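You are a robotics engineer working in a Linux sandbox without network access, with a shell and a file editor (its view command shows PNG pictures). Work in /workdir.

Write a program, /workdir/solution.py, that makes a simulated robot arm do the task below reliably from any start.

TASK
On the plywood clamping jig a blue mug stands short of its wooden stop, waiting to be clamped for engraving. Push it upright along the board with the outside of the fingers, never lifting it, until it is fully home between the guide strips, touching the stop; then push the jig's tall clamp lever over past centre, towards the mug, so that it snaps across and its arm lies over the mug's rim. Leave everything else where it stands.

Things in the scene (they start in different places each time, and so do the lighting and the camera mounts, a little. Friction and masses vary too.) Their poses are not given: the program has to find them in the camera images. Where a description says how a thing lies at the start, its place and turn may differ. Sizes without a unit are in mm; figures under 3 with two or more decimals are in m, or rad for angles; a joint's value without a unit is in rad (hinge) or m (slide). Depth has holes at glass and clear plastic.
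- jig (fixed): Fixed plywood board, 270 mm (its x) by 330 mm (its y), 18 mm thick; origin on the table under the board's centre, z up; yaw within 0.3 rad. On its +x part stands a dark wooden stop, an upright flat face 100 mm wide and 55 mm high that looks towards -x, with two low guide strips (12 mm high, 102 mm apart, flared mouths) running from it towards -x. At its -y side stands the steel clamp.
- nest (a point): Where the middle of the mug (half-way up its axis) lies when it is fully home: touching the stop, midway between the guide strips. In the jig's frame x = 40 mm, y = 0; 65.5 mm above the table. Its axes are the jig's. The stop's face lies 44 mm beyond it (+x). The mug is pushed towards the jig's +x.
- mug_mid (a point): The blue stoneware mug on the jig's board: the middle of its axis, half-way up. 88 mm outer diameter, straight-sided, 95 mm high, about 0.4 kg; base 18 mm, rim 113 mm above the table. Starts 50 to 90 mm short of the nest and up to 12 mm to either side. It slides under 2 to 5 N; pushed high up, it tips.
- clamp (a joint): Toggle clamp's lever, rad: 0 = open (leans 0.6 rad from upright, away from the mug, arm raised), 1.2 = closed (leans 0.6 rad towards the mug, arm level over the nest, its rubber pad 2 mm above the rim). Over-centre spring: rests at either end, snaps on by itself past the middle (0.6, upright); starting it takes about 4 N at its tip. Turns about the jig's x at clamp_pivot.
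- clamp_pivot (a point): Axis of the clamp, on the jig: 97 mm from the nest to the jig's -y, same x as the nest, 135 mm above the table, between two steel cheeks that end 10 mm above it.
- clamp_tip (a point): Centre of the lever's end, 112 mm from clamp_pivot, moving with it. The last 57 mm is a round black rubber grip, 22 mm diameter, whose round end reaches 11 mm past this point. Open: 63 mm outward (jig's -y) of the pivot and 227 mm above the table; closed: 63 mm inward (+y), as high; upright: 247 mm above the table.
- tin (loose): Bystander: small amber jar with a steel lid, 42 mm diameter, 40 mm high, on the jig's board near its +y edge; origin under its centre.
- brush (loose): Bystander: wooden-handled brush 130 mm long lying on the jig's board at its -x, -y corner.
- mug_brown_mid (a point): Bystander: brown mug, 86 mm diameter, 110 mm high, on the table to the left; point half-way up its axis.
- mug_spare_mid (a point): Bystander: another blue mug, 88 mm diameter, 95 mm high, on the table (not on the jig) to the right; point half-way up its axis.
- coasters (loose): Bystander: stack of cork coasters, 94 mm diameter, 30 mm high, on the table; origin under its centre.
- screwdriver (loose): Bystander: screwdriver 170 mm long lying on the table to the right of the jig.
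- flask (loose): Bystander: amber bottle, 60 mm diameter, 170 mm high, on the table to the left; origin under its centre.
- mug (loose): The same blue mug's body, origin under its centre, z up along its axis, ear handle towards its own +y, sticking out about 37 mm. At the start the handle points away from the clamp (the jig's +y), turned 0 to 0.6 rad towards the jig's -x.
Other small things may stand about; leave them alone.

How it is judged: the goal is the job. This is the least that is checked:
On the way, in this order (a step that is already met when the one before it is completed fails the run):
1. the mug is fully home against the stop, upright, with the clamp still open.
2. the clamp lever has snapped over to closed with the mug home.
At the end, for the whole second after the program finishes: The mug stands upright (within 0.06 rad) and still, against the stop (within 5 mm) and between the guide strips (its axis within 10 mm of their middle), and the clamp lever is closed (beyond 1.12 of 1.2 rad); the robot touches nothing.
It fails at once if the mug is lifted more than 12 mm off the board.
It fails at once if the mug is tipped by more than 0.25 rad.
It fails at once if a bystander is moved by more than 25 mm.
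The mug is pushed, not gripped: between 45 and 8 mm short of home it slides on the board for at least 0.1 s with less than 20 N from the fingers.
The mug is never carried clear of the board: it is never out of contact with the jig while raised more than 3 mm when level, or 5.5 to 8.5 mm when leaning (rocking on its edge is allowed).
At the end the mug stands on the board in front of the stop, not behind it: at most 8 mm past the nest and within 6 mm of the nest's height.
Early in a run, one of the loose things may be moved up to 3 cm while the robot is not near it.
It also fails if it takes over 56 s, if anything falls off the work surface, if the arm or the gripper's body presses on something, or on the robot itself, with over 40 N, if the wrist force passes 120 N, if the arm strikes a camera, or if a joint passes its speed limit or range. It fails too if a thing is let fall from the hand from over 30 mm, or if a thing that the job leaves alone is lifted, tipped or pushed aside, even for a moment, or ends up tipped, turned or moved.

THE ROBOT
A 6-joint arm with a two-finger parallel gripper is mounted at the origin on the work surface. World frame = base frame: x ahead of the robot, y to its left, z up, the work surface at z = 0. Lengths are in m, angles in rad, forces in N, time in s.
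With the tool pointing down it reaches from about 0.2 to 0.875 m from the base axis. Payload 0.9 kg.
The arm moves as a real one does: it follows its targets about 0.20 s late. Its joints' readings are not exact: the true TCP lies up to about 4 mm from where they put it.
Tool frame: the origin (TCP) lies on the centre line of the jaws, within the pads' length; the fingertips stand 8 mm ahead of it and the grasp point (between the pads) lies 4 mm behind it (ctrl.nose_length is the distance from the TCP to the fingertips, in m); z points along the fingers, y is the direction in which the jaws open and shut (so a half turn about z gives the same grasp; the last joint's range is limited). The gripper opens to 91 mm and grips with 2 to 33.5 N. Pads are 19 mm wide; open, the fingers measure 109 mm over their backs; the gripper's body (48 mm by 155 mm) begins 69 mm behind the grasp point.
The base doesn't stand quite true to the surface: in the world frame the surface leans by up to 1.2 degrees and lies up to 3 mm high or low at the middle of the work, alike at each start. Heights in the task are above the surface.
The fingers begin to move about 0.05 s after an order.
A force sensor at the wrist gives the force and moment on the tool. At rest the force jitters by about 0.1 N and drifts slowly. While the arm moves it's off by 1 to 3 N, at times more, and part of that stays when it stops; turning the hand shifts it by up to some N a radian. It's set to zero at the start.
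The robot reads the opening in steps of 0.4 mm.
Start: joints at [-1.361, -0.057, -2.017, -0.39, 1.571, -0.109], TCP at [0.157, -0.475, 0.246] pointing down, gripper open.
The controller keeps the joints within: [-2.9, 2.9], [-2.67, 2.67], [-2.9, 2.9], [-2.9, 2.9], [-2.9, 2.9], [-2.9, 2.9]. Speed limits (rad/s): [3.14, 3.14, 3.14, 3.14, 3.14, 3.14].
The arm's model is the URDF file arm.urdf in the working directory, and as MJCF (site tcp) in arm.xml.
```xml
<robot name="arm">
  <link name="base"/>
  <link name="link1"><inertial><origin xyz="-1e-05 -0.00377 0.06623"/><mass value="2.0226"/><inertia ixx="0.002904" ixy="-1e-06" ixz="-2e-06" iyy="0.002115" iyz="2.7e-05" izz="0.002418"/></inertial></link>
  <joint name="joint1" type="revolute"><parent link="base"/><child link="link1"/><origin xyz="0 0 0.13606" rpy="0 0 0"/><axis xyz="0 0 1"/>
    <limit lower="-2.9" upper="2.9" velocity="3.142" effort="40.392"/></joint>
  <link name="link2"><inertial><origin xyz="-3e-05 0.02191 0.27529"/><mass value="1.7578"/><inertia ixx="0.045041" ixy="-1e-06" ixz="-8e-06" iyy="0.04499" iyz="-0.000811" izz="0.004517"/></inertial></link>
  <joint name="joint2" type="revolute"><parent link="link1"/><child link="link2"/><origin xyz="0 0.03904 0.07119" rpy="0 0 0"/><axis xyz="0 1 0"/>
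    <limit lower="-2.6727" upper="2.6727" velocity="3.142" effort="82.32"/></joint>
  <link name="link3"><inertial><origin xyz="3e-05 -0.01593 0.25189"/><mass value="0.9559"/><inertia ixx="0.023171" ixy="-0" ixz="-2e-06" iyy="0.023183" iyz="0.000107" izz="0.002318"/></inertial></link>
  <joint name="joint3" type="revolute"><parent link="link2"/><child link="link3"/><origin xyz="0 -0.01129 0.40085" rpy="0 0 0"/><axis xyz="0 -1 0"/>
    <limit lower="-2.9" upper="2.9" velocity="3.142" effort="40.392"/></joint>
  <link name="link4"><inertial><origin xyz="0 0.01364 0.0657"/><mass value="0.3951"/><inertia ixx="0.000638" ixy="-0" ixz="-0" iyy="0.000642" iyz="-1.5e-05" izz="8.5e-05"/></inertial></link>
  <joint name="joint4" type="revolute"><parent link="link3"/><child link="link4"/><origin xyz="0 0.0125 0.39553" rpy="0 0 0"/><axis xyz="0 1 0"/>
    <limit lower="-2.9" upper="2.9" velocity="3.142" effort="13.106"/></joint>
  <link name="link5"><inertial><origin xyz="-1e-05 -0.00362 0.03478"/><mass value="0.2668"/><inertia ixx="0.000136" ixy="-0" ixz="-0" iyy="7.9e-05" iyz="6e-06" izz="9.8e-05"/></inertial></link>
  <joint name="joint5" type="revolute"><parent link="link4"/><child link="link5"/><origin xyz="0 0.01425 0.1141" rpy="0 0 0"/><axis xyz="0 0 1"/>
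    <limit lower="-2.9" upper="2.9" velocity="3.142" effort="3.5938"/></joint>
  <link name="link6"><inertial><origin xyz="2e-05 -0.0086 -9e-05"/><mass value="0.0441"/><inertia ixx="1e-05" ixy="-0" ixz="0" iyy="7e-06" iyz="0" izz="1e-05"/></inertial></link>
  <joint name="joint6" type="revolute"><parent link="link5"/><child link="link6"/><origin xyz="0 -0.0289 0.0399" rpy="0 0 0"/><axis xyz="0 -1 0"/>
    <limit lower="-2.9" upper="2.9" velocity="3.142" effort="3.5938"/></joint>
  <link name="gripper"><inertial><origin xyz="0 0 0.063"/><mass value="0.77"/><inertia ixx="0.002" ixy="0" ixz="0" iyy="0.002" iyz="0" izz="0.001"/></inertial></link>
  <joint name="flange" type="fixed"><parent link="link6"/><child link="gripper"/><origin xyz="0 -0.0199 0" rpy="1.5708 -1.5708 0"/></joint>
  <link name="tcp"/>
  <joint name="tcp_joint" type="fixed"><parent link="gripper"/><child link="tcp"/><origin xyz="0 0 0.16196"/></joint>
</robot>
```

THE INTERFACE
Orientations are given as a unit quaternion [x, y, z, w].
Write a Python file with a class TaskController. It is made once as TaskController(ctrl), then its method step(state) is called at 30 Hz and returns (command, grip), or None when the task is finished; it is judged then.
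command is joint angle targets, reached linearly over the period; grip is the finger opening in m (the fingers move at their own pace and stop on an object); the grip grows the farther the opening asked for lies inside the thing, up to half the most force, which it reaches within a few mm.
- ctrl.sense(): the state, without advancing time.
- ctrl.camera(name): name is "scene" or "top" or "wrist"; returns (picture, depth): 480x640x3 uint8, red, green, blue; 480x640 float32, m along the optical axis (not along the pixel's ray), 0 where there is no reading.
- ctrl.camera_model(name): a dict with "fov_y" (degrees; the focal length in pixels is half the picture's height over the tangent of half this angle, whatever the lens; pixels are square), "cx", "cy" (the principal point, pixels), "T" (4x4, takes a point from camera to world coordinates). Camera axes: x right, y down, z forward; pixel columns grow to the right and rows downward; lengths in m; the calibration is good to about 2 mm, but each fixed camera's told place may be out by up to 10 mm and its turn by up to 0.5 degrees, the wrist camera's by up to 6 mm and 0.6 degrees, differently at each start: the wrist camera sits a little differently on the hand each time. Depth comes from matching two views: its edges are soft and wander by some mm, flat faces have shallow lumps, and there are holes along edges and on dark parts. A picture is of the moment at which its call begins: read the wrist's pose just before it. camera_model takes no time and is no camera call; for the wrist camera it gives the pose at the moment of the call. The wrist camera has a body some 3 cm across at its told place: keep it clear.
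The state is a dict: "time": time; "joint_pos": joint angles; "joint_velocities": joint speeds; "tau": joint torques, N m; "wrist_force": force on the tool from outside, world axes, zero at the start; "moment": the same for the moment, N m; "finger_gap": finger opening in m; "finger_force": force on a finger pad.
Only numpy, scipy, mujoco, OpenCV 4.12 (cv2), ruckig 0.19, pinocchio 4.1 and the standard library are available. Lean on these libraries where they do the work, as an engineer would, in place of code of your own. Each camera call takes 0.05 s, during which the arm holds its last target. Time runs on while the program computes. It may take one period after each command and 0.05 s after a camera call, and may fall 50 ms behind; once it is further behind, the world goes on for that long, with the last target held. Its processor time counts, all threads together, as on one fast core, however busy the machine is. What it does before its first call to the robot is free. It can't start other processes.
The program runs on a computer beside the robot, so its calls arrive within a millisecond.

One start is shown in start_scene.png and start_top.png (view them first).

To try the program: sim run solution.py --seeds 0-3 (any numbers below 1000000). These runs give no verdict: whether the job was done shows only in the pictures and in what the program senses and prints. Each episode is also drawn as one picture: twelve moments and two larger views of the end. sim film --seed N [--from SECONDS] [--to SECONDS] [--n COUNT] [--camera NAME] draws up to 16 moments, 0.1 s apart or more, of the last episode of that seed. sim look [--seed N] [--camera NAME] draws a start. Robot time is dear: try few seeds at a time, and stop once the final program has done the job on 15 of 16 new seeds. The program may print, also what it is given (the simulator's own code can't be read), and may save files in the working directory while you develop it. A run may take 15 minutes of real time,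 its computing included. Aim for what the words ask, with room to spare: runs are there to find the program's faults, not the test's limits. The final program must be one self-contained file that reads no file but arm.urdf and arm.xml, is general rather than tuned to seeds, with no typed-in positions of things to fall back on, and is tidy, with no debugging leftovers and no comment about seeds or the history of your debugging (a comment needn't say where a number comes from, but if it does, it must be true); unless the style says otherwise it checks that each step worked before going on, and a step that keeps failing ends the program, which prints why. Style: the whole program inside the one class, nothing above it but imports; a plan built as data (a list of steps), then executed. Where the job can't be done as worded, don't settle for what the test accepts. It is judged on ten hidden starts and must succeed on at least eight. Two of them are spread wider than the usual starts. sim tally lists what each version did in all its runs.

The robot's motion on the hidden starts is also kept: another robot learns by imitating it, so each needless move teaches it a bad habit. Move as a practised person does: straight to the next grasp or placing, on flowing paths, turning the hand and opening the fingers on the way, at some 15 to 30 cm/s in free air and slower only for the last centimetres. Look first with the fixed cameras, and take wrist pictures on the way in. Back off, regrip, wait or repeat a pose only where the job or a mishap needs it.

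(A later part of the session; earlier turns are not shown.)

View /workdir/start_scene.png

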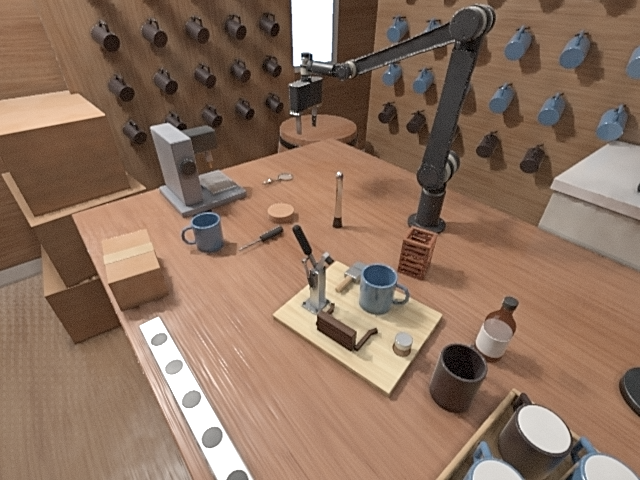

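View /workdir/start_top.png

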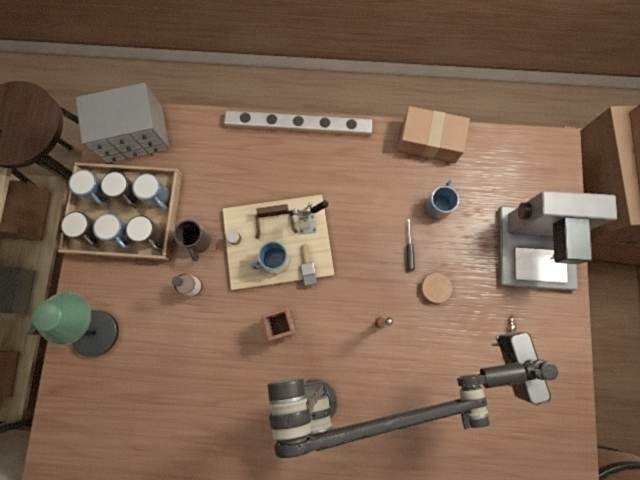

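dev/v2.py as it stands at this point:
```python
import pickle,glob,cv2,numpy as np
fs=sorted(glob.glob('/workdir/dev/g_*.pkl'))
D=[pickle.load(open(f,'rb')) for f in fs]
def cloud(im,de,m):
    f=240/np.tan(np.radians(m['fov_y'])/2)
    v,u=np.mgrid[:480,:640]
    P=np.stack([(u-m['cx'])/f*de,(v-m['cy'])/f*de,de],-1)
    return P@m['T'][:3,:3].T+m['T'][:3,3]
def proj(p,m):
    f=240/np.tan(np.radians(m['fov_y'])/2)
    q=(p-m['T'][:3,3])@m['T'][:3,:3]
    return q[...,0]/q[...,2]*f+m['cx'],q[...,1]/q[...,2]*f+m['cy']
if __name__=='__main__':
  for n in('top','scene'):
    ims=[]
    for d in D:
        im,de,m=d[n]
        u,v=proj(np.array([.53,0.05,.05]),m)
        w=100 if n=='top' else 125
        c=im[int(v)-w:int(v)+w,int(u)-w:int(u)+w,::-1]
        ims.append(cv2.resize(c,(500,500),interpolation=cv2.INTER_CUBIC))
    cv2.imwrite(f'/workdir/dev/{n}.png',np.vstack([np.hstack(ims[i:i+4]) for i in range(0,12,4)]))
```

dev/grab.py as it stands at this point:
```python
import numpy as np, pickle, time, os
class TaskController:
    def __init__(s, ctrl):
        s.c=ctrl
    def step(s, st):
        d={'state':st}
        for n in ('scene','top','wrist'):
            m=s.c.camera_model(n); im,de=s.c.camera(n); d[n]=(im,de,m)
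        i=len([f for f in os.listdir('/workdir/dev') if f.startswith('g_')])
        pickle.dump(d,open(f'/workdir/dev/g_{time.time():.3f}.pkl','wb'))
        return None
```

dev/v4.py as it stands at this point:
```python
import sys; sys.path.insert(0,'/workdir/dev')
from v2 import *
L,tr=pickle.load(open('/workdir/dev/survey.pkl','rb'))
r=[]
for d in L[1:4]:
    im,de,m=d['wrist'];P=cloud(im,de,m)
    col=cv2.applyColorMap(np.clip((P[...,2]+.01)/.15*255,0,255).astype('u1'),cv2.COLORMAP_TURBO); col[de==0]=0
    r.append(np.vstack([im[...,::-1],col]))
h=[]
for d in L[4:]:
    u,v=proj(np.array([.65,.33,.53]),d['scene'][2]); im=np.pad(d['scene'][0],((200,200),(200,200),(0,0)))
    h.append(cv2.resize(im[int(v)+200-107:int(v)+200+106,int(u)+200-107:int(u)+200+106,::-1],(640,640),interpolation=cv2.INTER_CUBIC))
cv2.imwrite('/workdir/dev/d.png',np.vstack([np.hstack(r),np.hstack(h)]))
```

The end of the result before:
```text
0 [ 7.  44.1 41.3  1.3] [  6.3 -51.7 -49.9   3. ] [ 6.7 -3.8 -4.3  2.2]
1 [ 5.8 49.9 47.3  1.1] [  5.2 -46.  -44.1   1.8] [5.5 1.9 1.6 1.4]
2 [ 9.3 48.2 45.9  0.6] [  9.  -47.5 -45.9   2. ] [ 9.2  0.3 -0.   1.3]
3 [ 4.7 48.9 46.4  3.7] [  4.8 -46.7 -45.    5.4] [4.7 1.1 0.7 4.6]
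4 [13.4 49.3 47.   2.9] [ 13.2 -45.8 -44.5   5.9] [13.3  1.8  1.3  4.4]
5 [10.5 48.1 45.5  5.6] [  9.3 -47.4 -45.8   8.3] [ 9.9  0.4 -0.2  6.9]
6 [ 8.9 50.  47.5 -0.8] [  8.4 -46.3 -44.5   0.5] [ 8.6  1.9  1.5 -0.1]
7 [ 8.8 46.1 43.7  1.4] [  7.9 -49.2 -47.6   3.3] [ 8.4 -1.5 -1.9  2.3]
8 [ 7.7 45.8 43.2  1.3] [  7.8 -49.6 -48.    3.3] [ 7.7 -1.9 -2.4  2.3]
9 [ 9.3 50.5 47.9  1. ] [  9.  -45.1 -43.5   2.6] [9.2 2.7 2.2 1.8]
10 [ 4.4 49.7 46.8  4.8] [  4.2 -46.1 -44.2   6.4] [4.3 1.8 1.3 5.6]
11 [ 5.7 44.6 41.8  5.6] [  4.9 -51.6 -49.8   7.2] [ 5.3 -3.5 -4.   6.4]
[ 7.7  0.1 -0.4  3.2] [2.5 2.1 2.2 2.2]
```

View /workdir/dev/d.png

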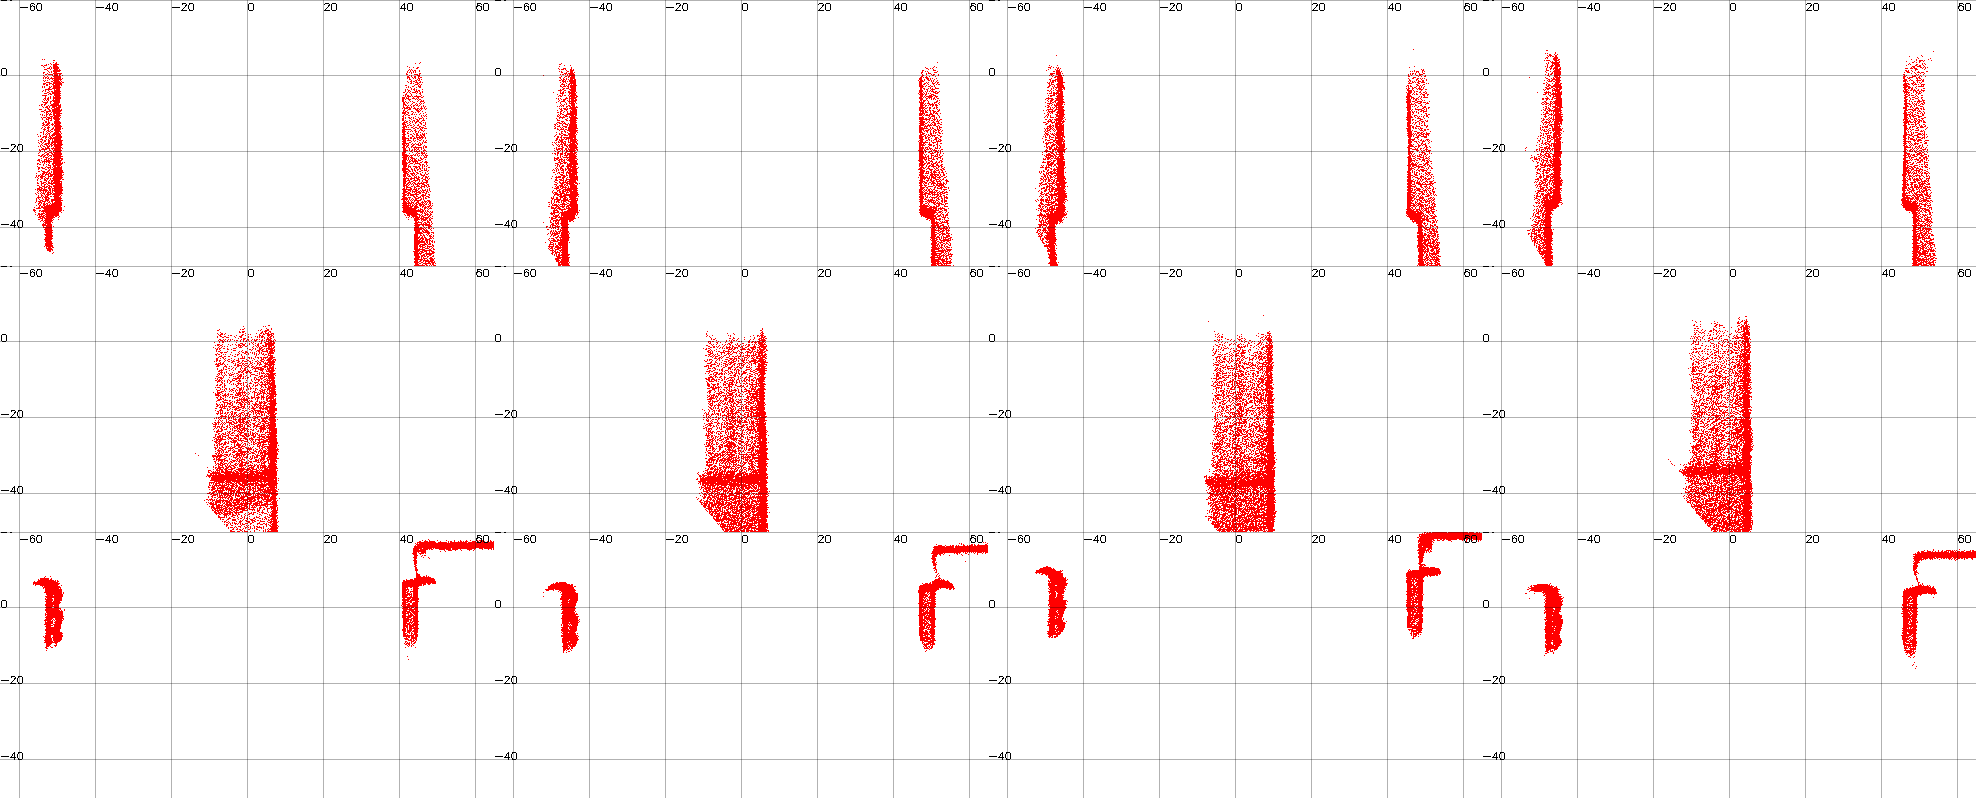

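```bash
cd /workdir; cat > solution.py <<'E'
from collections import deque
from itertools import product
from types import SimpleNamespace

import cv2
import mujoco
import numpy as np
from scipy.optimize import least_squares
from scipy.spatial.transform import Rotation


class TaskController:
    """Pushes the mug home against the jig's stop, then snaps the clamp shut.

    A handle that would foul the stop or the fingers is first nudged round with the fingertips.

    Planning is done in the nest frame: the jig's axes, origin on the board's top under the nest.
    A pose is [x, y, z, yaw, lean_x, lean_y]: the fingertips' place, the heading of the hand's
    camera side, and the way the hand's top leans (rad). A mug is [x, y, heading of its handle].
    An obstacle is [x, y, z, clearance wanted].
    """

    class Fault(Exception):
        """A step did not have its effect."""

    # The jig and the mug; rectangles are (x from, x to, y from, y to).
    BOARD, BOARD_THICKNESS = (-0.175, 0.095, -0.165, 0.165), 0.018
    STOP, STOP_HEIGHT = (0.044, 0.063, -0.050, 0.050), 0.055
    NEST_AREA = (-0.035, 0.100, -0.080, 0.080)
    CLAMP_AREA = (-0.038, 0.045, -0.200, -0.045)
    PIVOT, LEVER_LENGTH, GRIP_RADIUS, LEVER_LEAN = np.array([0, -0.097, 0.117]), 0.112, 0.011, 0.6
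    MUG_RADIUS, RIM_RADIUS, MUG_HEIGHT = 0.044, 0.041, 0.095
    HANDLE_BAR = 0.005
    HANDLE_LOOP = np.array([(0.048, 0.078), (0.060, 0.077), (0.070, 0.070), (0.075, 0.058),
                            (0.075, 0.046), (0.070, 0.034), (0.060, 0.027), (0.048, 0.026)])

    # The hand, as half sizes.
    FINGER_WIDTH, FINGER_THICKNESS = 0.009, 0.0035

    # The strokes; heights are the fingertips', above the board.
    HOVER_HEIGHT, PUSH_HEIGHT, TURN_HEIGHT = 0.118, 0.017, 0.044
    PUSH_LEAN, LEVER_HAND_LEAN = 0.35, 0.2
    TURN_RADIUS = 0.069     # from the mug's axis to where the fingers meet the handle
    TURN_PIVOT = 0.032      # a mug nudged by its handle swings about a point this far beyond its axis
    RUN_UP = 0.013
    SEAT_FORCE, JAM_FORCE = 9.0, 22.0

    # Motion.
    PERIOD, ARM_LAG = 1 / 30, 0.2
    FREE, NEAR, SLIDE, CREEP, SPIN = 0.27, 0.16, 0.06, 0.015, 1.3
    SMOOTHING = np.convolve(np.ones(7) / 7, np.ones(5) / 5)
    TRIES, TIME_LIMIT = 3, 52.0

    def __init__(self, ctrl):
        self.ctrl = ctrl
        self.model = mujoco.MjModel.from_xml_path("arm.xml")
        self.data = mujoco.MjData(self.model)
        self.fixtures, self.guides = self.jig_obstacles()
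        self.loose = np.zeros((0, 4))
        self.camera_shift = np.zeros(3)
        self.state = self.nest = self.mug = self.stroke = None
        self.plan = [
            ("survey the bench", self.survey),
            ("fly in and look closely", self.fly_in),
            ("push the mug home", self.push_home),
            ("close the clamp", self.close_clamp),
        ]
        self.script = self.execute()

    def step(self, state):
        self.state = state
        if state["time"] > self.TIME_LIMIT:
            print("stopped: out of time")
            return None
        return next(self.script, None)

    def execute(self):
        """Runs the plan; each step checks its own result and is tried again if that is wrong."""
        self.joints, self.gap = np.array(self.state["joint_pos"]), self.state["finger_gap"]
        tip, axes = self.hand_frame(self.joints)
        self.hold(np.r_[tip, np.arctan2(axes[1, 0], axes[0, 0]), -axes[:2, 2]])
        for name, action in self.plan:
            for _ in range(self.TRIES):
                try:
                    yield from action()
                    break
                except self.Fault as fault:
                    print(f"{name}: {fault}")
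            else:
                print(f"stopped: could not {name}")
                break
        else:
            print("done: the mug is home and the clamp is closed")
        yield from self.settle()

    # ------------------------------------------------------------------ steps

    def survey(self):
        """Finds the jig, the mug and the clutter from above, and chooses the first stroke."""
        self.calibrate_wrist_camera()
        view = self.view("top")
        self.nest = self.find_board(view)
        self.register_jig(view)
        self.find_mug(view)
        self.bench = view.points[view.valid]
        self.stroke = self.choose_stroke()
        yield self.tick()

    def fly_in(self):
        """Crosses the bench above the clutter and takes a wrist picture on the way down."""
        lookout = self.lookout(self.stroke.poses[0], self.mug, 0.33)
        self.gap = self.stroke.gap
        self.glide(self.crossing(lookout), self.FREE, blend=0.08)
        view = yield from self.look_on_the_way(self.stroke)
        self.register_jig(view)
        self.find_mug(view)

    def push_home(self):
        """Turns the handle out of the way where that is needed, then slides the mug to the stop."""
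        yield self.tick()
        self.stroke = self.choose_stroke()
        if self.stroke.then:
            yield from self.turn_handle()
            yield self.tick()
            self.stroke = self.choose_stroke()
            if self.stroke.then:
                raise self.Fault("the handle is still in the way")
        poses = self.stroke.poses
        yield from self.descend()
        self.glide([*poses[1:-1], self.shifted(poses[-1], x=-0.006)], self.SLIDE)
        self.glide([self.shifted(poses[-1], x=0.008)], self.CREEP)
        seated = yield from self.follow_until(self.SEAT_FORCE + self.stroke.slack_force)
        here = self.to_nest_pose(self.last)
        self.glide([self.shifted(here, x=-0.006)], self.SLIDE)
        self.glide([self.above(self.shifted(here, x=-0.008))], self.NEAR)
        yield from self.follow()
        self.glide([self.above(here, self.HOVER_HEIGHT + 0.05)], self.NEAR)
        yield from self.wait(0.3)
        self.find_mug(self.view("wrist"))
        if not seated or abs(self.mug[0]) > 0.005 or abs(self.mug[1]) > 0.009:
            raise self.Fault(f"the mug is at {np.round(self.mug[:2] * 1000)} mm from the nest"
                             + ("" if seated else " and the stop was not felt"))

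    def turn_handle(self):
        """Nudges the handle round, then hops over the mug to look at it from behind."""
        poses, push = self.stroke.poses, self.stroke.then
        yield from self.descend()
        self.glide(poses[1:-1], self.SLIDE * 1.4)
        self.glide([poses[-2]] * 2, self.SLIDE)
        self.glide([poses[-1]], self.SLIDE)
        yield from self.follow_until(self.JAM_FORCE)
        self.glide([self.above(self.to_nest_pose(self.last)),
                    self.lookout(push.poses[0], push.mug, 0.25)], self.NEAR * 1.25, blend=0.02)
        yield from self.follow(until=0.5)
        self.gap = push.gap
        view = yield from self.look_on_the_way(push)
        self.find_mug(view)

    def close_clamp(self):
        """Goes round behind the lever and pushes its grip along its arc until it snaps over."""
        self.gap = 0.0
        arc = [self.lever_pose(lean) for lean in np.linspace(-self.LEVER_LEAN, 0.2, 9)]
        start = self.shifted(arc[0], y=-0.022)
        self.path.clear()
        self.glide([self.shifted(start, x=-0.055, y=0.035), self.shifted(start, x=-0.03, y=-0.008), start],
                   self.FREE * 0.8, blend=0.03)
        yield from self.follow()
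        self.glide(arc, self.SLIDE * 1.5)
        yield from self.follow_until(self.JAM_FORCE)
        self.glide([self.shifted(self.to_nest_pose(self.last), x=-0.02, z=0.06)], self.NEAR)
        yield from self.settle()
        lean = self.find_lever(self.view("wrist"))
        if lean < self.LEVER_LEAN / 2:
            raise self.Fault(f"the lever leans {lean:.2f} rad, not over the mug")

    def descend(self):
        """Brings the fingers down along their own axis to the start of the stroke."""
        start = self.stroke.poses[0]
        self.gap = self.stroke.gap
        self.path.clear()
        self.glide([self.above(start), self.above(start, start[2] + 0.015)], self.NEAR, blend=0.02)
        self.glide([start, start], self.SLIDE * 1.5)
        if (yield from self.follow_until(self.SEAT_FORCE)):
            self.glide([self.above(self.to_nest_pose(self.last), self.HOVER_HEIGHT + 0.05)], self.NEAR)
            yield from self.settle()
            self.find_mug(self.view("wrist"))
            raise self.Fault("the fingers met something on the way down")

    def look_on_the_way(self, stroke):
        """Takes a wrist picture as the arm passes the end of the queued path, bound for the stroke."""
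        yield from self.follow()
        self.glide([self.above(stroke.poses[0])], self.NEAR)
        yield from self.wait(self.ARM_LAG + len(self.SMOOTHING) / 2 * self.PERIOD)
        return self.view("wrist")

    # --------------------------------------------------------------- planning

    def choose_stroke(self):
        """A push straight away if there is room for it, or else the turn that makes room."""
        push = self.best_push(self.mug)
        best = push if push.lack < 0.004 else min([push, *self.turns()], key=lambda stroke: stroke.cost)
        if best.lack > 0.012:
            raise self.Fault("no stroke has room for the hand and the mug")
        return best

    @staticmethod
    def cheapest(options, assess):
        """The least costly of (effort, *parameters); lack of clearance adds to the cost."""
        best = None
        for effort, *parameters in sorted(options):
            if best and effort >= best.cost:
                break
            stroke = assess(*parameters)
            stroke.cost = effort + (stroke.lack / 0.003) ** 2
            if not best or stroke.cost < best.cost:
                best = stroke
        return best

    def best_push(self, mug):
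        """The fingers, a little apart, cradle the wall low down and steer the mug between the guides."""
        home = np.array([0, 0.002 if np.sin(mug[2]) < -0.9 else 0])
        routes, options = {}, []
        for bend in (-0.015, -0.035, -0.055):
            if routes and bend < mug[0] + 0.02:
                break
            route = np.array([mug[:2], home + [max(bend, mug[0] / 2), 0], home])
            sweep = np.c_[self.subdivided(route, 4), np.full(9, mug[2])]
            routes[bend] = route, self.mug_lack(sweep)
            heading = np.arctan2(*(route[1] - route[0])[::-1]) if mug[0] < -0.015 else 0.0
            for skew, gap in product(np.linspace(-0.5, 0.5, 11), (0.024, 0.034, 0.044)):
                slip = (abs(heading) / 2 + abs(skew)) / np.arcsin(gap / 2 / self.MUG_RADIUS)
                if slip < 1.6:
                    effort = slip ** 4 + 0.3 * slip + 10 * abs(gap - 0.034) + 2 * abs(bend + 0.035)
                    options.append((effort, bend, heading / 2 + skew, gap))
        handle = self.with_clearance(self.handle_points(mug[None])[0], self.HANDLE_BAR + 0.009)

        def assess(bend, yaw, gap):
            route, lack = routes[bend]
            ahead = self.direction(yaw)
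            tips = route - ahead * (np.sqrt(self.MUG_RADIUS ** 2 - (gap / 2) ** 2) + self.FINGER_WIDTH)
            poses = np.array([[*tip, self.PUSH_HEIGHT, yaw, *(-self.PUSH_LEAN * ahead)]
                              for tip in [tips[0] - self.RUN_UP * ahead, *tips]])
            if lack < 0.012:
                lack = max(lack, self.hand_lack(poses[:2], gap, handle),
                           self.hand_lack(poses, gap, np.vstack([self.fixtures, self.loose])))
            return SimpleNamespace(poses=poses, gap=gap, lack=lack, mug=mug, then=None, slack_force=0)

        return self.cheapest(options, assess)

    def turns(self):
        """The best way to each handle heading that leaves a clear push."""
        found = []
        sweeps = [(goal - self.mug[2] + np.pi) % (2 * np.pi) - np.pi for goal in (1.4, -1.36, 2.0, -2.05)]
        for sweep in sorted(sweeps, key=abs):
            if abs(sweep) < 0.15 or any(turn.cost < abs(sweep) + 2 for turn in found):
                continue
            headings = self.mug[2] + np.linspace(0, sweep, 9)
            centres = self.mug[:2] + self.TURN_PIVOT * (self.direction(headings) - self.direction(self.mug[2]))
            mugs = np.c_[centres, headings]
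            lack = self.mug_lack(mugs[2:])
            if lack > 0.012:
                continue
            push = self.best_push(mugs[-1])
            turn = self.best_turn(mugs, np.sign(sweep), push)
            turn.cost += 1 + abs(sweep) + push.cost + (lack / 0.003) ** 2
            turn.lack = max(turn.lack, lack)
            found.append(turn)
        return found

    def best_turn(self, mugs, sense, push):
        """Picks the hand's attitude for taking the handle through `mugs` with shut fingers."""
        outward, forward = self.direction(mugs[:, 2]), sense * self.direction(mugs[:, 2] + np.pi / 2)
        now, after = self.to_nest_pose(self.last), self.lookout(push.poses[0], push.mug, 0.25)
        obstacles = np.vstack([self.fixtures, self.loose])
        rim = self.with_clearance(np.c_[self.MUG_RADIUS * self.direction(np.arange(0, 6.28, 0.2)),
                                        np.full(32, self.MUG_HEIGHT)], 0.010)
        leans = [(0.0, 0.0)] + [tuple(size * self.direction(way)) for size in (0.2, 0.4, 0.6)
                                for way in np.arange(8) * np.pi / 4]
        options = []
        for yaw, lean in product(np.linspace(-np.pi / 2, np.pi / 2, 7), leans):
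            if (forward @ lean).max() < 0.25 and (outward @ lean).min() > -0.25:
                effort = sum(0.3 * abs(yaw - pose[3]) + np.linalg.norm(lean - pose[4:]) for pose in (now, after))
                options.append((effort + 0.5 * np.linalg.norm(lean), yaw, lean))

        def assess(yaw, lean):
            stand_off = (self.HANDLE_BAR + self.FINGER_WIDTH * abs(forward @ self.direction(yaw))
                         + 2 * self.FINGER_THICKNESS * abs(forward @ self.direction(yaw + np.pi / 2)))
            tips = mugs[:, :2] + self.TURN_RADIUS * outward - stand_off[:, None] * forward - 0.012 * np.array(lean)
            tips = [tips[0] - self.RUN_UP * forward[0], *tips, tips[-1] - 0.005 * forward[-1]]
            poses = np.array([[*tip, self.TURN_HEIGHT, yaw, *lean] for tip in tips])
            about_mug = poses[:-1].copy()
            about_mug[:, :2] -= np.vstack([mugs[:1, :2], mugs[:, :2]])
            lack = max(self.hand_lack(about_mug[::3], 0, rim), self.hand_lack(poses[::2], 0, obstacles))
            if lack < 0.012:
                way_in = self.subdivided([self.lookout(poses[0], mugs[0], 0.33), self.above(poses[0]), poses[0]], 2)
                way_out = self.subdivided([poses[-1], self.above(poses[-1]), after], 3)
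                lack = max(lack, self.hand_lack(np.vstack([way_in, way_out]), 0, self.fixtures))
            return SimpleNamespace(poses=poses, gap=0.0, lack=lack, mug=mugs[0], then=push)

        return self.cheapest(options, assess)

    def hand_lack(self, poses, gap, obstacles):
        """By how much the hand, at these poses, falls short of the clearance the obstacles want."""
        local = (obstacles[:, :3] - poses[:, None, :3]) @ self.hand_axes(poses)
        folded = np.concatenate([local[..., :1], abs(local[..., 1:2]), local[..., 2:]], axis=-1)
        parts = [(folded, (0, gap / 2 + 0.004, -0.038), (0.0095, 0.004, 0.038)),    # fingers
                 (folded, (0, gap / 2 + 0.015, -0.079), (0.020, 0.015, 0.004)),     # their carriers
                 (local, (0, 0, -0.123), (0.024, 0.078, 0.042)),                    # gripper body
                 (local, (0, 0, -0.200), (0.040, 0.040, 0.040)),                    # wrist
                 (local, self.camera_mount[:3, 3], (0.020, 0.020, 0.020))]
        distance = np.min([self.box_distance(points - centre, half) for points, centre, half in parts], axis=0)
        return max(0.0, (obstacles[:, 3] - distance).max())

    def mug_lack(self, mugs):
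        """The same for the mug's wall and its handle."""
        beside = np.vstack([self.guides, self.loose])
        wall = np.linalg.norm(beside[:, :2] - mugs[:, None, :2], axis=-1) - self.MUG_RADIUS
        around = np.vstack([self.fixtures * [1, 1, 1, 0] + self.fixtures_for_handle, self.loose])
        handle = np.linalg.norm(around[:, :3] - self.handle_points(mugs).reshape(-1, 1, 3), axis=-1)
        return max(0.0, (beside[:, 3] - wall).max(), (around[:, 3] + self.HANDLE_BAR - handle).max())

    def handle_points(self, mugs):
        """Points along the handle's centre line, for each mug."""
        xy = mugs[:, None, :2] + self.HANDLE_LOOP[:, :1] * self.direction(mugs[:, 2])[:, None]
        return np.dstack([xy, np.tile(self.HANDLE_LOOP[:, 1], (len(mugs), 1))])

    def jig_obstacles(self):
        """Outlines of the stop and the open clamp, and of the guide strips."""
        def outline(corners, count, clearance):
            return self.with_clearance(self.subdivided(corners, count), clearance)

        stop = outline([(0.044, -0.05, 0.055), (0.044, 0.05, 0.055)], 12, 0.012)
        cheeks = [outline([(x, y, 0.04), (x, y, 0.127)], 6, 0.012)
                  for x, y in product((-0.016, 0.016), (-0.084, -0.110))]
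        arm = [outline([(x, -0.085, 0.135), (x, -0.058, 0.158), (x, -0.053, 0.172), (x, -0.078, 0.182)], 2, 0.012)
               for x in (-0.008, 0.008)]
        spring = outline([(0.028, -0.090, 0.075), (0.028, -0.116, 0.157)], 4, 0.012)
        lever = outline([self.PIVOT, self.lever_end(-self.LEVER_LEAN)], 8, 0.014 + self.GRIP_RADIUS)
        guides = [outline([(-0.024, side * 0.060, 0.012), (-0.008, side * 0.051, 0.012),
                           (0.004, side * 0.051, 0.012)], 2, 0.005) for side in (-1, 1)]
        fixtures = np.vstack([stop, *cheeks, *arm, spring, lever])
        self.fixtures_for_handle = np.zeros_like(fixtures)
        self.fixtures_for_handle[:, 3] = 0.006
        self.fixtures_for_handle[:len(stop), 3] = 0.014
        return fixtures, np.vstack(guides)

    def lever_end(self, lean):
        return self.PIVOT + self.LEVER_LENGTH * np.array([0, np.sin(lean), np.cos(lean)])

    def lever_pose(self, lean):
        """The back of the shut fingers against the outer side of the grip's end."""
        tip = self.lever_end(lean) + [0.003, -self.GRIP_RADIUS - 2 * self.FINGER_THICKNESS, -0.016]
        return np.r_[tip, 0, -self.LEVER_HAND_LEAN, 0]

    def lookout(self, pose, mug, distance):
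        """The pose of the same attitude from which the wrist camera looks at the mug."""
        camera = self.hand_axes(pose) @ self.camera_mount[:3]
        aim = np.array([mug[0] + 0.015, mug[1], self.MUG_HEIGHT / 2])
        return np.r_[aim - distance * camera[:, 2] - camera[:, 3], pose[3:]]

    def crossing(self, goal):
        """Poses from here to `goal`, raised over whatever stands on the bench in between."""
        start, bench = self.to_nest_pose(self.last), self.to_nest(self.bench)
        line = goal[:2] - start[:2]
        share = (bench[:, :2] - start[:2]) @ line / (line @ line)
        aside = np.linalg.norm(bench[:, :2] - start[:2] - share[:, None] * line, axis=1)
        between = (share > 0.25) & (share < 0.9) & (aside < 0.11) & (bench[:, 2] < 0.3)
        height = np.max(bench[between, 2] + np.where(aside[between] < 0.06, 0.045, 0), initial=0)
        vias = [start + part * (goal - start) for part in (0.25, 0.8)]
        for via in vias:
            via[2] = max(via[2], height)
        return [*vias, goal]

    def above(self, pose, height=HOVER_HEIGHT):
        """The pose drawn back along the fingers' axis to the given height."""
        axis = self.hand_axes(pose)[:, 2]
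        return np.r_[pose[:3] + axis * (height - pose[2]) / axis[2], pose[3:]]

    # ------------------------------------------------------------- perception

    def view(self, name, stride=None):
        """A depth picture as world points; `solid` leaves out the smear along depth edges."""
        lens = self.ctrl.camera_model(name)
        pose = np.array(lens["T"])
        depth = self.ctrl.camera(name)[1]
        focal = depth.shape[0] / 2 / np.tan(np.radians(lens["fov_y"]) / 2)
        window = np.ones((3, 3), np.uint8)
        relief = cv2.dilate(depth, window) - cv2.erode(np.where(depth > 0, depth, np.float32(9)), window)
        if name == "wrist":
            pose[:3, 3] += pose[:3, :3] @ self.camera_shift
        stride = stride or (2 if name == "wrist" else 1)
        rows, columns = np.mgrid[:depth.shape[0]:stride, :depth.shape[1]:stride].reshape(2, -1)
        depth, relief = depth[rows, columns], relief[rows, columns]
        rays = np.c_[(columns - lens["cx"]) / focal, (rows - lens["cy"]) / focal, np.ones(len(rows))]
        return SimpleNamespace(points=(rays * depth[:, None]) @ pose[:3, :3].T + pose[:3, 3], pose=pose,
                               valid=depth > 0, solid=(depth > 0) & (relief < 0.002 + 5 * depth / focal))

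    def calibrate_wrist_camera(self):
        """The fingers are in the wrist camera's view: where it sees them tells how it sits."""
        tip, axes = self.hand_frame(self.ctrl.sense()["joint_pos"])
        self.camera_shift = np.zeros(3)
        view = self.view("wrist", stride=1)
        self.camera_mount = np.c_[axes.T @ view.pose[:3, :3], axes.T @ (view.pose[:3, 3] - tip)]
        seen = (view.points[view.solid] - tip) @ axes
        seen = seen[(abs(seen[:, 2] + 0.022) < 0.008) & (abs(seen[:, 0]) < 0.025)]
        errors = []
        for side in (-1, 1):
            finger = seen[abs(side * seen[:, 1] - self.state["finger_gap"] / 2) < 0.018]
            if len(finger) < 100:
                return
            edge = np.percentile(finger[:, 0], 85)
            errors.append([edge - self.FINGER_WIDTH, np.median(finger[finger[:, 0] > edge - 0.002, 1]), 0])
        self.camera_shift = -np.mean(errors, axis=0) @ self.camera_mount[:3, :3]

    def find_board(self, view):
        """A first nest frame: the board's rectangle matched to the heights above the table."""
        points = view.points[view.valid]
        points = points[(points[:, 0] > 0.15) & (np.hypot(points[:, 0], points[:, 1]) < 0.95)]
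        plane = self.fit_plane(points[::7], (0.04, 0.015, 0.008, 0.005))
        height = points[:, 2] - points[:, :2] @ plane[:2] - plane[2]
        cell, corner = 0.005, points[:, :2].min(axis=0)
        index = ((points[:, :2] - corner) / cell).astype(int)
        evidence = np.zeros(index.max(axis=0) + 1, np.float32)
        evidence[tuple(index[abs(height) < 0.007].T)] = -1
        evidence[tuple(index[abs(height - self.BOARD_THICKNESS) < 0.007].T)] = 1
        spots = (np.moveaxis(np.mgrid[-48:49, -48:49], 0, -1)) * cell
        matches = []
        for yaw in np.arange(-0.7, 0.7, 0.035):
            local = spots @ np.c_[self.direction(yaw), self.direction(yaw + np.pi / 2)]
            outside = self.rectangle_distance(local, self.BOARD)
            template = np.select([outside < 0, outside < 0.02], [1, -1]).astype(np.float32)
            _, score, _, (column, row) = cv2.minMaxLoc(cv2.matchTemplate(evidence, template, cv2.TM_CCORR))
            matches.append((score / abs(template).sum(), yaw, row, column))
        score, yaw, row, column = max(matches)
        if score < 0.35:
            raise self.Fault("the jig is not in sight")
        origin = corner + (np.array([row, column]) + 48.5) * cell
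        return self.frame(np.r_[origin, origin @ plane[:2] + plane[2] + self.BOARD_THICKNESS], plane, yaw)

    def register_jig(self, view):
        """Refines the nest frame on the board's top face and the outlines of the board and the stop."""
        points = self.to_nest(view.points[view.valid])
        on_board = points[self.rectangle_distance(points, self.BOARD) < -0.01][::5]
        plane = self.fit_plane(on_board[abs(on_board[:, 2]) < 0.03], (0.03, 0.008, 0.004, 0.003))
        self.nest = self.nest @ self.frame([0, 0, plane[2]], plane, 0)
        points, eye = self.to_nest(view.points[view.valid]), self.to_nest(view.pose[:3, 3])
        outlines = []
        for rectangle, level in ((self.BOARD, 0), (self.STOP, self.STOP_HEIGHT)):
            # A ray that gets below a top face's level has passed outside that face.
            rays = points[points[:, 2] < level + 0.005]
            pierce = eye[:2] + (rays[:, :2] - eye[:2]) * ((eye[2] - level) / (eye[2] - rays[:, 2:]))
            near = np.flatnonzero(abs(self.rectangle_distance(pierce, rectangle)) < 0.025)
            near = near[::len(near) // 3000 + 1]
            outlines.append((rectangle, pierce[near], np.where(rays[near, 2] < level - 0.007, 1, -1)))

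        def misfit(guess, softness):
            axes = np.c_[self.direction(guess[2]), self.direction(guess[2] + np.pi / 2)]
            return np.concatenate([np.tanh(self.rectangle_distance((spots - guess[:2]) @ axes, rectangle) / softness)
                                   - outside for rectangle, spots, outside in outlines] + [guess * [50, 50, 30]])

        guess = np.zeros(3)
        for softness in (0.008, 0.0025):
            guess = least_squares(misfit, guess, args=(softness,), method="lm", xtol=1e-2, ftol=1e-3).x
        self.nest = self.nest @ self.frame([*guess[:2], 0], (0, 0), guess[2])

    def find_mug(self, view):
        """The mug from its rim and the top of its handle; what else stands near is an obstacle."""
        points = self.to_nest(view.points)
        usable = view.valid & (self.rectangle_distance(points, self.CLAMP_AREA) > 0)
        near = points[usable & (self.rectangle_distance(points, self.BOARD) < 0.03)]
        rim = near[abs(near[:, 2] - self.MUG_HEIGHT + 0.004) < 0.009, :2]
        cell, corner = 0.003, np.array([self.BOARD[0], self.BOARD[2]]) - 0.03
        marks = np.zeros((112, 132), np.float32)
        marks[tuple(((rim - corner) / cell).astype(int).T)] = 1
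        ring = (abs(np.hypot(*np.mgrid[-16:17, -16:17]) * cell - self.RIM_RADIUS) < 0.004).astype(np.float32)
        _, score, _, (column, row) = cv2.minMaxLoc(cv2.filter2D(marks, -1, ring, borderType=cv2.BORDER_CONSTANT))
        if score < 25:
            raise self.Fault("the mug is not in sight")
        centre = corner + (np.array([row, column]) + 0.5) * cell
        rim = rim[abs(np.linalg.norm(rim - centre, axis=1) - self.RIM_RADIUS) < 0.009]
        centre = least_squares(lambda c: np.linalg.norm(rim - c, axis=1) - self.RIM_RADIUS + 0.0005, centre).x

        offsets = near[abs(near[:, 2] - 0.074) < 0.013, :2] - centre
        reach = np.linalg.norm(offsets, axis=1)
        offsets = offsets[(reach > 0.054) & (reach < 0.080)]
        headings = np.arange(0, 2 * np.pi, 0.05)
        along, across = offsets @ self.direction(headings).T, offsets @ self.direction(headings + np.pi / 2).T
        on_handle = (along > 0) & (abs(across) < 0.007)
        on_handle = on_handle[:, on_handle.sum(axis=0).argmax()]
        if on_handle.sum() < 4:
            raise self.Fault("the mug's handle is not in sight")
        self.mug = np.r_[centre, np.arctan2(*offsets[on_handle].mean(axis=0)[::-1])]

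        others = points[usable & view.solid & (abs(points[:, 2] - 0.055) < 0.048)
                        & (self.rectangle_distance(points, self.BOARD) < 0.09)
                        & (self.rectangle_distance(points, self.NEST_AREA) > 0)]
        local = (others[:, :2] - centre) @ np.c_[self.direction(self.mug[2]), self.direction(self.mug[2] + np.pi / 2)]
        others = others[(np.linalg.norm(local, axis=1) > self.MUG_RADIUS + 0.006)
                        & (self.rectangle_distance(local, (0, 0.09, -0.014, 0.014)) > 0)]
        others = np.vstack([self.loose, self.with_clearance(others, 0.012)])
        others = others[np.argsort(-others[:, 2])]
        self.loose = others[np.unique(np.round(others[:, :2] / 0.008) @ [1000, 1], return_index=True)[1]]

    def find_lever(self, view):
        """The lever's lean from upright, positive towards the mug."""
        points = self.to_nest(view.points[view.solid]) - self.PIVOT
        reach = np.hypot(points[:, 1], points[:, 2])
        grip = points[(abs(points[:, 0]) < 0.014) & (abs(reach - 0.105) < 0.02) & (points[:, 2] > 0.06)]
        if len(grip) < 20:
            raise self.Fault("the lever is not in sight")
        return np.median(np.arctan2(grip[:, 1], grip[:, 2]))

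    @staticmethod
    def fit_plane(points, tolerances):
        """The dominant plane z = a x + b y + c, as (a, b, c)."""
        basis, plane = np.c_[points[:, :2], np.ones(len(points))], np.zeros(3)
        for tolerance in tolerances:
            close = abs(basis @ plane - points[:, 2]) < tolerance
            plane = np.linalg.lstsq(basis[close], points[close, 2], rcond=None)[0]
        return plane

    # ----------------------------------------------------------------- motion

    def hold(self, pose):
        """Drops whatever motion is under way and stays at this world pose."""
        self.path = deque()
        self.recent = deque([pose] * len(self.SMOOTHING), maxlen=len(self.SMOOTHING))

    @property
    def last(self):
        """The world pose at which the queued path ends."""
        return self.path[-1] if self.path else self.recent[-1]

    def glide(self, poses, speed, blend=0.0):
        """Queues a path through nest-frame poses, its corners rounded over `blend`."""
        corners = [self.last] + [self.to_world_pose(pose) for pose in poses]
        route = [corners[0]]
        for before, corner, after in zip(corners, corners[1:], corners[2:]):
            a, b = (corner + (end - corner) * min(0.5, blend / (np.linalg.norm((end - corner)[:3]) + 1e-9))
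                    for end in (before, after))
            route += [(1 - s) ** 2 * a + 2 * s * (1 - s) * corner + s ** 2 * b for s in np.linspace(0, 1, 7)]
        route = np.array(route + [corners[-1]])
        legs = np.diff(route, axis=0)
        times = np.r_[0, np.cumsum(np.maximum(np.linalg.norm(legs[:, :3], axis=1) / speed,
                                              np.linalg.norm(legs[:, 3:], axis=1) / self.SPIN) + 1e-9)]
        ticks = np.linspace(0, times[-1], max(1, round(times[-1] / self.PERIOD)) + 1)[1:]
        self.path.extend(np.array([np.interp(ticks, times, column) for column in route.T]).T)

    def tick(self):
        """The next command: one sample further along the path, smoothed."""
        self.recent.append(self.path.popleft() if self.path else self.recent[-1])
        pose = self.SMOOTHING @ np.array(self.recent)
        goal, jacobian = self.hand_axes(pose), np.zeros((6, 6))
        for _ in range(3):
            tip, axes = self.hand_frame(self.joints)
            mujoco.mj_jac(self.model, self.data, jacobian[:3], jacobian[3:], tip, self.model.site_bodyid[0])
            error = np.r_[pose[:3] - tip, Rotation.from_matrix(goal @ axes.T).as_rotvec()]
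            self.joints = self.joints + np.linalg.solve(jacobian.T @ jacobian + 1e-5 * np.eye(6), jacobian.T @ error)
        return self.joints, self.gap

    def follow(self, until=0.0):
        """Runs the queued path until that many seconds of it are left."""
        while len(self.path) > until / self.PERIOD:
            yield self.tick()

    def wait(self, seconds):
        for _ in range(round(seconds / self.PERIOD)):
            yield self.tick()

    def settle(self):
        yield from self.follow()
        yield from self.wait(len(self.SMOOTHING) * self.PERIOD + self.ARM_LAG)

    def follow_until(self, force):
        """Runs the queued path; stops where the hand is and returns True if it meets this force."""
        rest = np.array(self.state["wrist_force"])
        while self.path:
            yield self.tick()
            if np.linalg.norm(self.state["wrist_force"] - rest) > force:
                self.hold(np.r_[self.hand_frame(self.state["joint_pos"])[0], self.recent[0][3:]])
                return True
        return False

    def hand_frame(self, joints):
        """The fingertips' place and the tool's axes in the world."""
        self.data.qpos[:] = joints
        mujoco.mj_kinematics(self.model, self.data)
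        mujoco.mj_comPos(self.model, self.data)
        axes = self.data.site_xmat[0].reshape(3, 3).copy()
        return self.data.site_xpos[0] + self.ctrl.nose_length * axes[:, 2], axes

    # --------------------------------------------------------------- geometry

    def to_nest(self, points):
        return (points - self.nest[:3, 3]) @ self.nest[:3, :3]

    def to_world_pose(self, pose):
        yaw = np.arctan2(self.nest[1, 0], self.nest[0, 0])
        return np.r_[self.nest[:3] @ np.r_[pose[:3], 1], pose[3] + yaw, self.nest[:2, :2] @ pose[4:]]

    def to_nest_pose(self, pose):
        yaw = np.arctan2(self.nest[1, 0], self.nest[0, 0])
        return np.r_[self.to_nest(pose[:3]), pose[3] - yaw, pose[4:] @ self.nest[:2, :2]]

    @staticmethod
    def hand_axes(poses):
        """The tool's axes at one pose or at several."""
        yaw, lean_x, lean_y = poses[..., 3], poses[..., 4], poses[..., 5]
        zero = np.zeros_like(yaw)
        down = Rotation.from_quat(np.stack([np.cos(yaw / 2), np.sin(yaw / 2), zero, zero], axis=-1))
        return (Rotation.from_rotvec(np.stack([-lean_y, lean_x, zero], axis=-1)) * down).as_matrix()

    @staticmethod
    def frame(origin, slope, yaw):
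        """A frame that lies in a plane of the given slope."""
        matrix = np.eye(4)
        matrix[:3, :3] = (Rotation.from_rotvec([slope[1], -slope[0], 0]) * Rotation.from_rotvec([0, 0, yaw])).as_matrix()
        matrix[:3, 3] = origin
        return matrix

    @staticmethod
    def direction(angle):
        return np.stack([np.cos(angle), np.sin(angle)], axis=-1)

    @staticmethod
    def shifted(pose, x=0.0, y=0.0, z=0.0):
        return pose + np.array([x, y, z, 0, 0, 0])

    @staticmethod
    def subdivided(corners, count):
        """The polyline with each leg cut into `count` parts."""
        corners = np.array(corners, float)
        return np.vstack([np.linspace(a, b, count, endpoint=False) for a, b in zip(corners, corners[1:])]
                         + [corners[-1]])

    @staticmethod
    def with_clearance(points, clearance):
        return np.c_[points, np.full(len(points), clearance)]

    @staticmethod
    def rectangle_distance(points, rectangle):
        """How far points lie outside a rectangle, along x or y; negative inside."""
        x, y = points[..., 0], points[..., 1]
        return np.maximum(np.maximum(rectangle[0] - x, x - rectangle[1]),
                          np.maximum(rectangle[2] - y, y - rectangle[3]))

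    @staticmethod
    def box_distance(points, half):
        """Signed distance from a box about the origin."""
        x, y, z = (abs(points[..., axis]) - half[axis] for axis in range(3))
        return (np.sqrt(np.maximum(x, 0) ** 2 + np.maximum(y, 0) ** 2 + np.maximum(z, 0) ** 2)
                + np.minimum(np.maximum(np.maximum(x, y), z), 0))
E
cat > dev/off.py <<'E'
import os; os.environ['OMP_NUM_THREADS']=os.environ['OPENBLAS_NUM_THREADS']='1'
import sys,time; sys.path[:0]=['/workdir/dev','/workdir']
from v2 import *
from solution import TaskController as TC
np.set_printoptions(precision=3,suppress=True,linewidth=200)
class C:
    nose_length=.008
    def __init__(s,d): s.d=d
    def sense(s): return s.d['state']
    def camera(s,n): return s.d[n][:2]
    def camera_model(s,n): return s.d[n][2]
def desc(s): return f"{'turn' if s.then else 'push'} att {s.poses[0][3:]} gap {s.gap} lack {s.lack*1000:.1f} cost {s.cost:.2f}"+(f" -> {s.then.mug*[1e3,1e3,57.3]} "+desc(s.then) if s.then else '')
def draw(t,d,n):
    im=cv2.resize(d[n][0][...,::-1],None,fx=3,fy=3,interpolation=cv2.INTER_CUBIC); m=dict(d[n][2])
    if n=='wrist': m['T']=m['T'].copy(); m['T'][:3,3]+=m['T'][:3,:3]@t.camera_shift
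    def pts(p,c):
        u,v=proj(p@t.nest[:3,:3].T+t.nest[:3,3],m)
        for a,b in zip(u,v): cv2.circle(im,(int(a*3+1),int(b*3+1)),1 if n=='top' else 3,c,-1)
    for r,z in((t.BOARD,0),(t.STOP,.055)): pts(t.subdivided([(r[0],r[2],z),(r[1],r[2],z),(r[1],r[3],z),(r[0],r[3],z),(r[0],r[2],z)],12),(0,0,255))
    pts(np.c_[t.mug[:2]+.044*t.direction(np.arange(0,6.28,.2)),np.full(32,.095)],(0,255,255)); pts(t.handle_points(t.mug[None])[0],(0,255,255))
    pts(t.loose[:,:3],(255,0,255)); pts(t.fixtures[:,:3],(0,255,0)); pts(t.guides[:,:3],(0,255,0))
    if n=='wrist': return cv2.resize(im,(640,480),interpolation=cv2.INTER_AREA)
    u,v=proj(t.nest[:3,3]-[.05,0,0],m); return im[int(v*3)-250:int(v*3)+250,int(u*3)-250:int(u*3)+250]
if __name__=='__main__':
    ims=[]
    for k,d in enumerate(D):
        t=TC(C(d)); t0=time.process_time(); t.step(d['state']); t1=time.process_time(); t.choose_stroke()
        print(k,f'{t1-t0:.2f} {time.process_time()-t1:.3f}',t.nest[:3,3],round(np.arctan2(t.nest[1,0],t.nest[0,0]),2),np.round(t.mug*[1e3,1e3,57.3]),len(t.loose),desc(t.stroke))
        ims.append(draw(t,d,'top'))
    cv2.imwrite('/workdir/dev/d.png',np.vstack([np.hstack(ims[i:i+4]) for i in range(0,12,4)]))
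    L,_=pickle.load(open('/workdir/dev/survey.pkl','rb'))
    t=TC(C(L[0])); t.step(L[0]['state']); print(t.nest[:3,3],t.mug,t.camera_shift)
    for d in L[1:4]:
        t.ctrl.d=d; t0=time.process_time(); v=t.view('wrist'); t1=time.process_time();t.register_jig(v);t2=time.process_time(); t.find_mug(v); print(t.nest[:3,3]*1e3,t.nest[1,0],t.mug*[1e3,1e3,57.3],len(t.loose),t1-t0,t2-t1,time.process_time()-t2)
E
python3 dev/off.py
```

View /workdir/dev/d.png

```text
survey the bench: the mug is not in sight
survey the bench: the mug is not in sight
survey the bench: the mug is not in sight
stopped: could not survey the bench
Traceback (most recent call last):
  File "/workdir/dev/off.py", line 27, in <module>
    t=TC(C(d)); t0=time.process_time(); t.step(d['state']); t1=time.process_time(); t.choose_stroke()
                                                                                    ~~~~~~~~~~~~~~~^^
  File "/workdir/solution.py", line 200, in choose_stroke
    push = self.best_push(self.mug)
  File "/workdir/solution.py", line 221, in best_push
    home = np.array([0, 0.002 if np.sin(mug[2]) < -0.9 else 0])
                                        ~~~^^^
TypeError: 'NoneType' object is not subscriptable
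```

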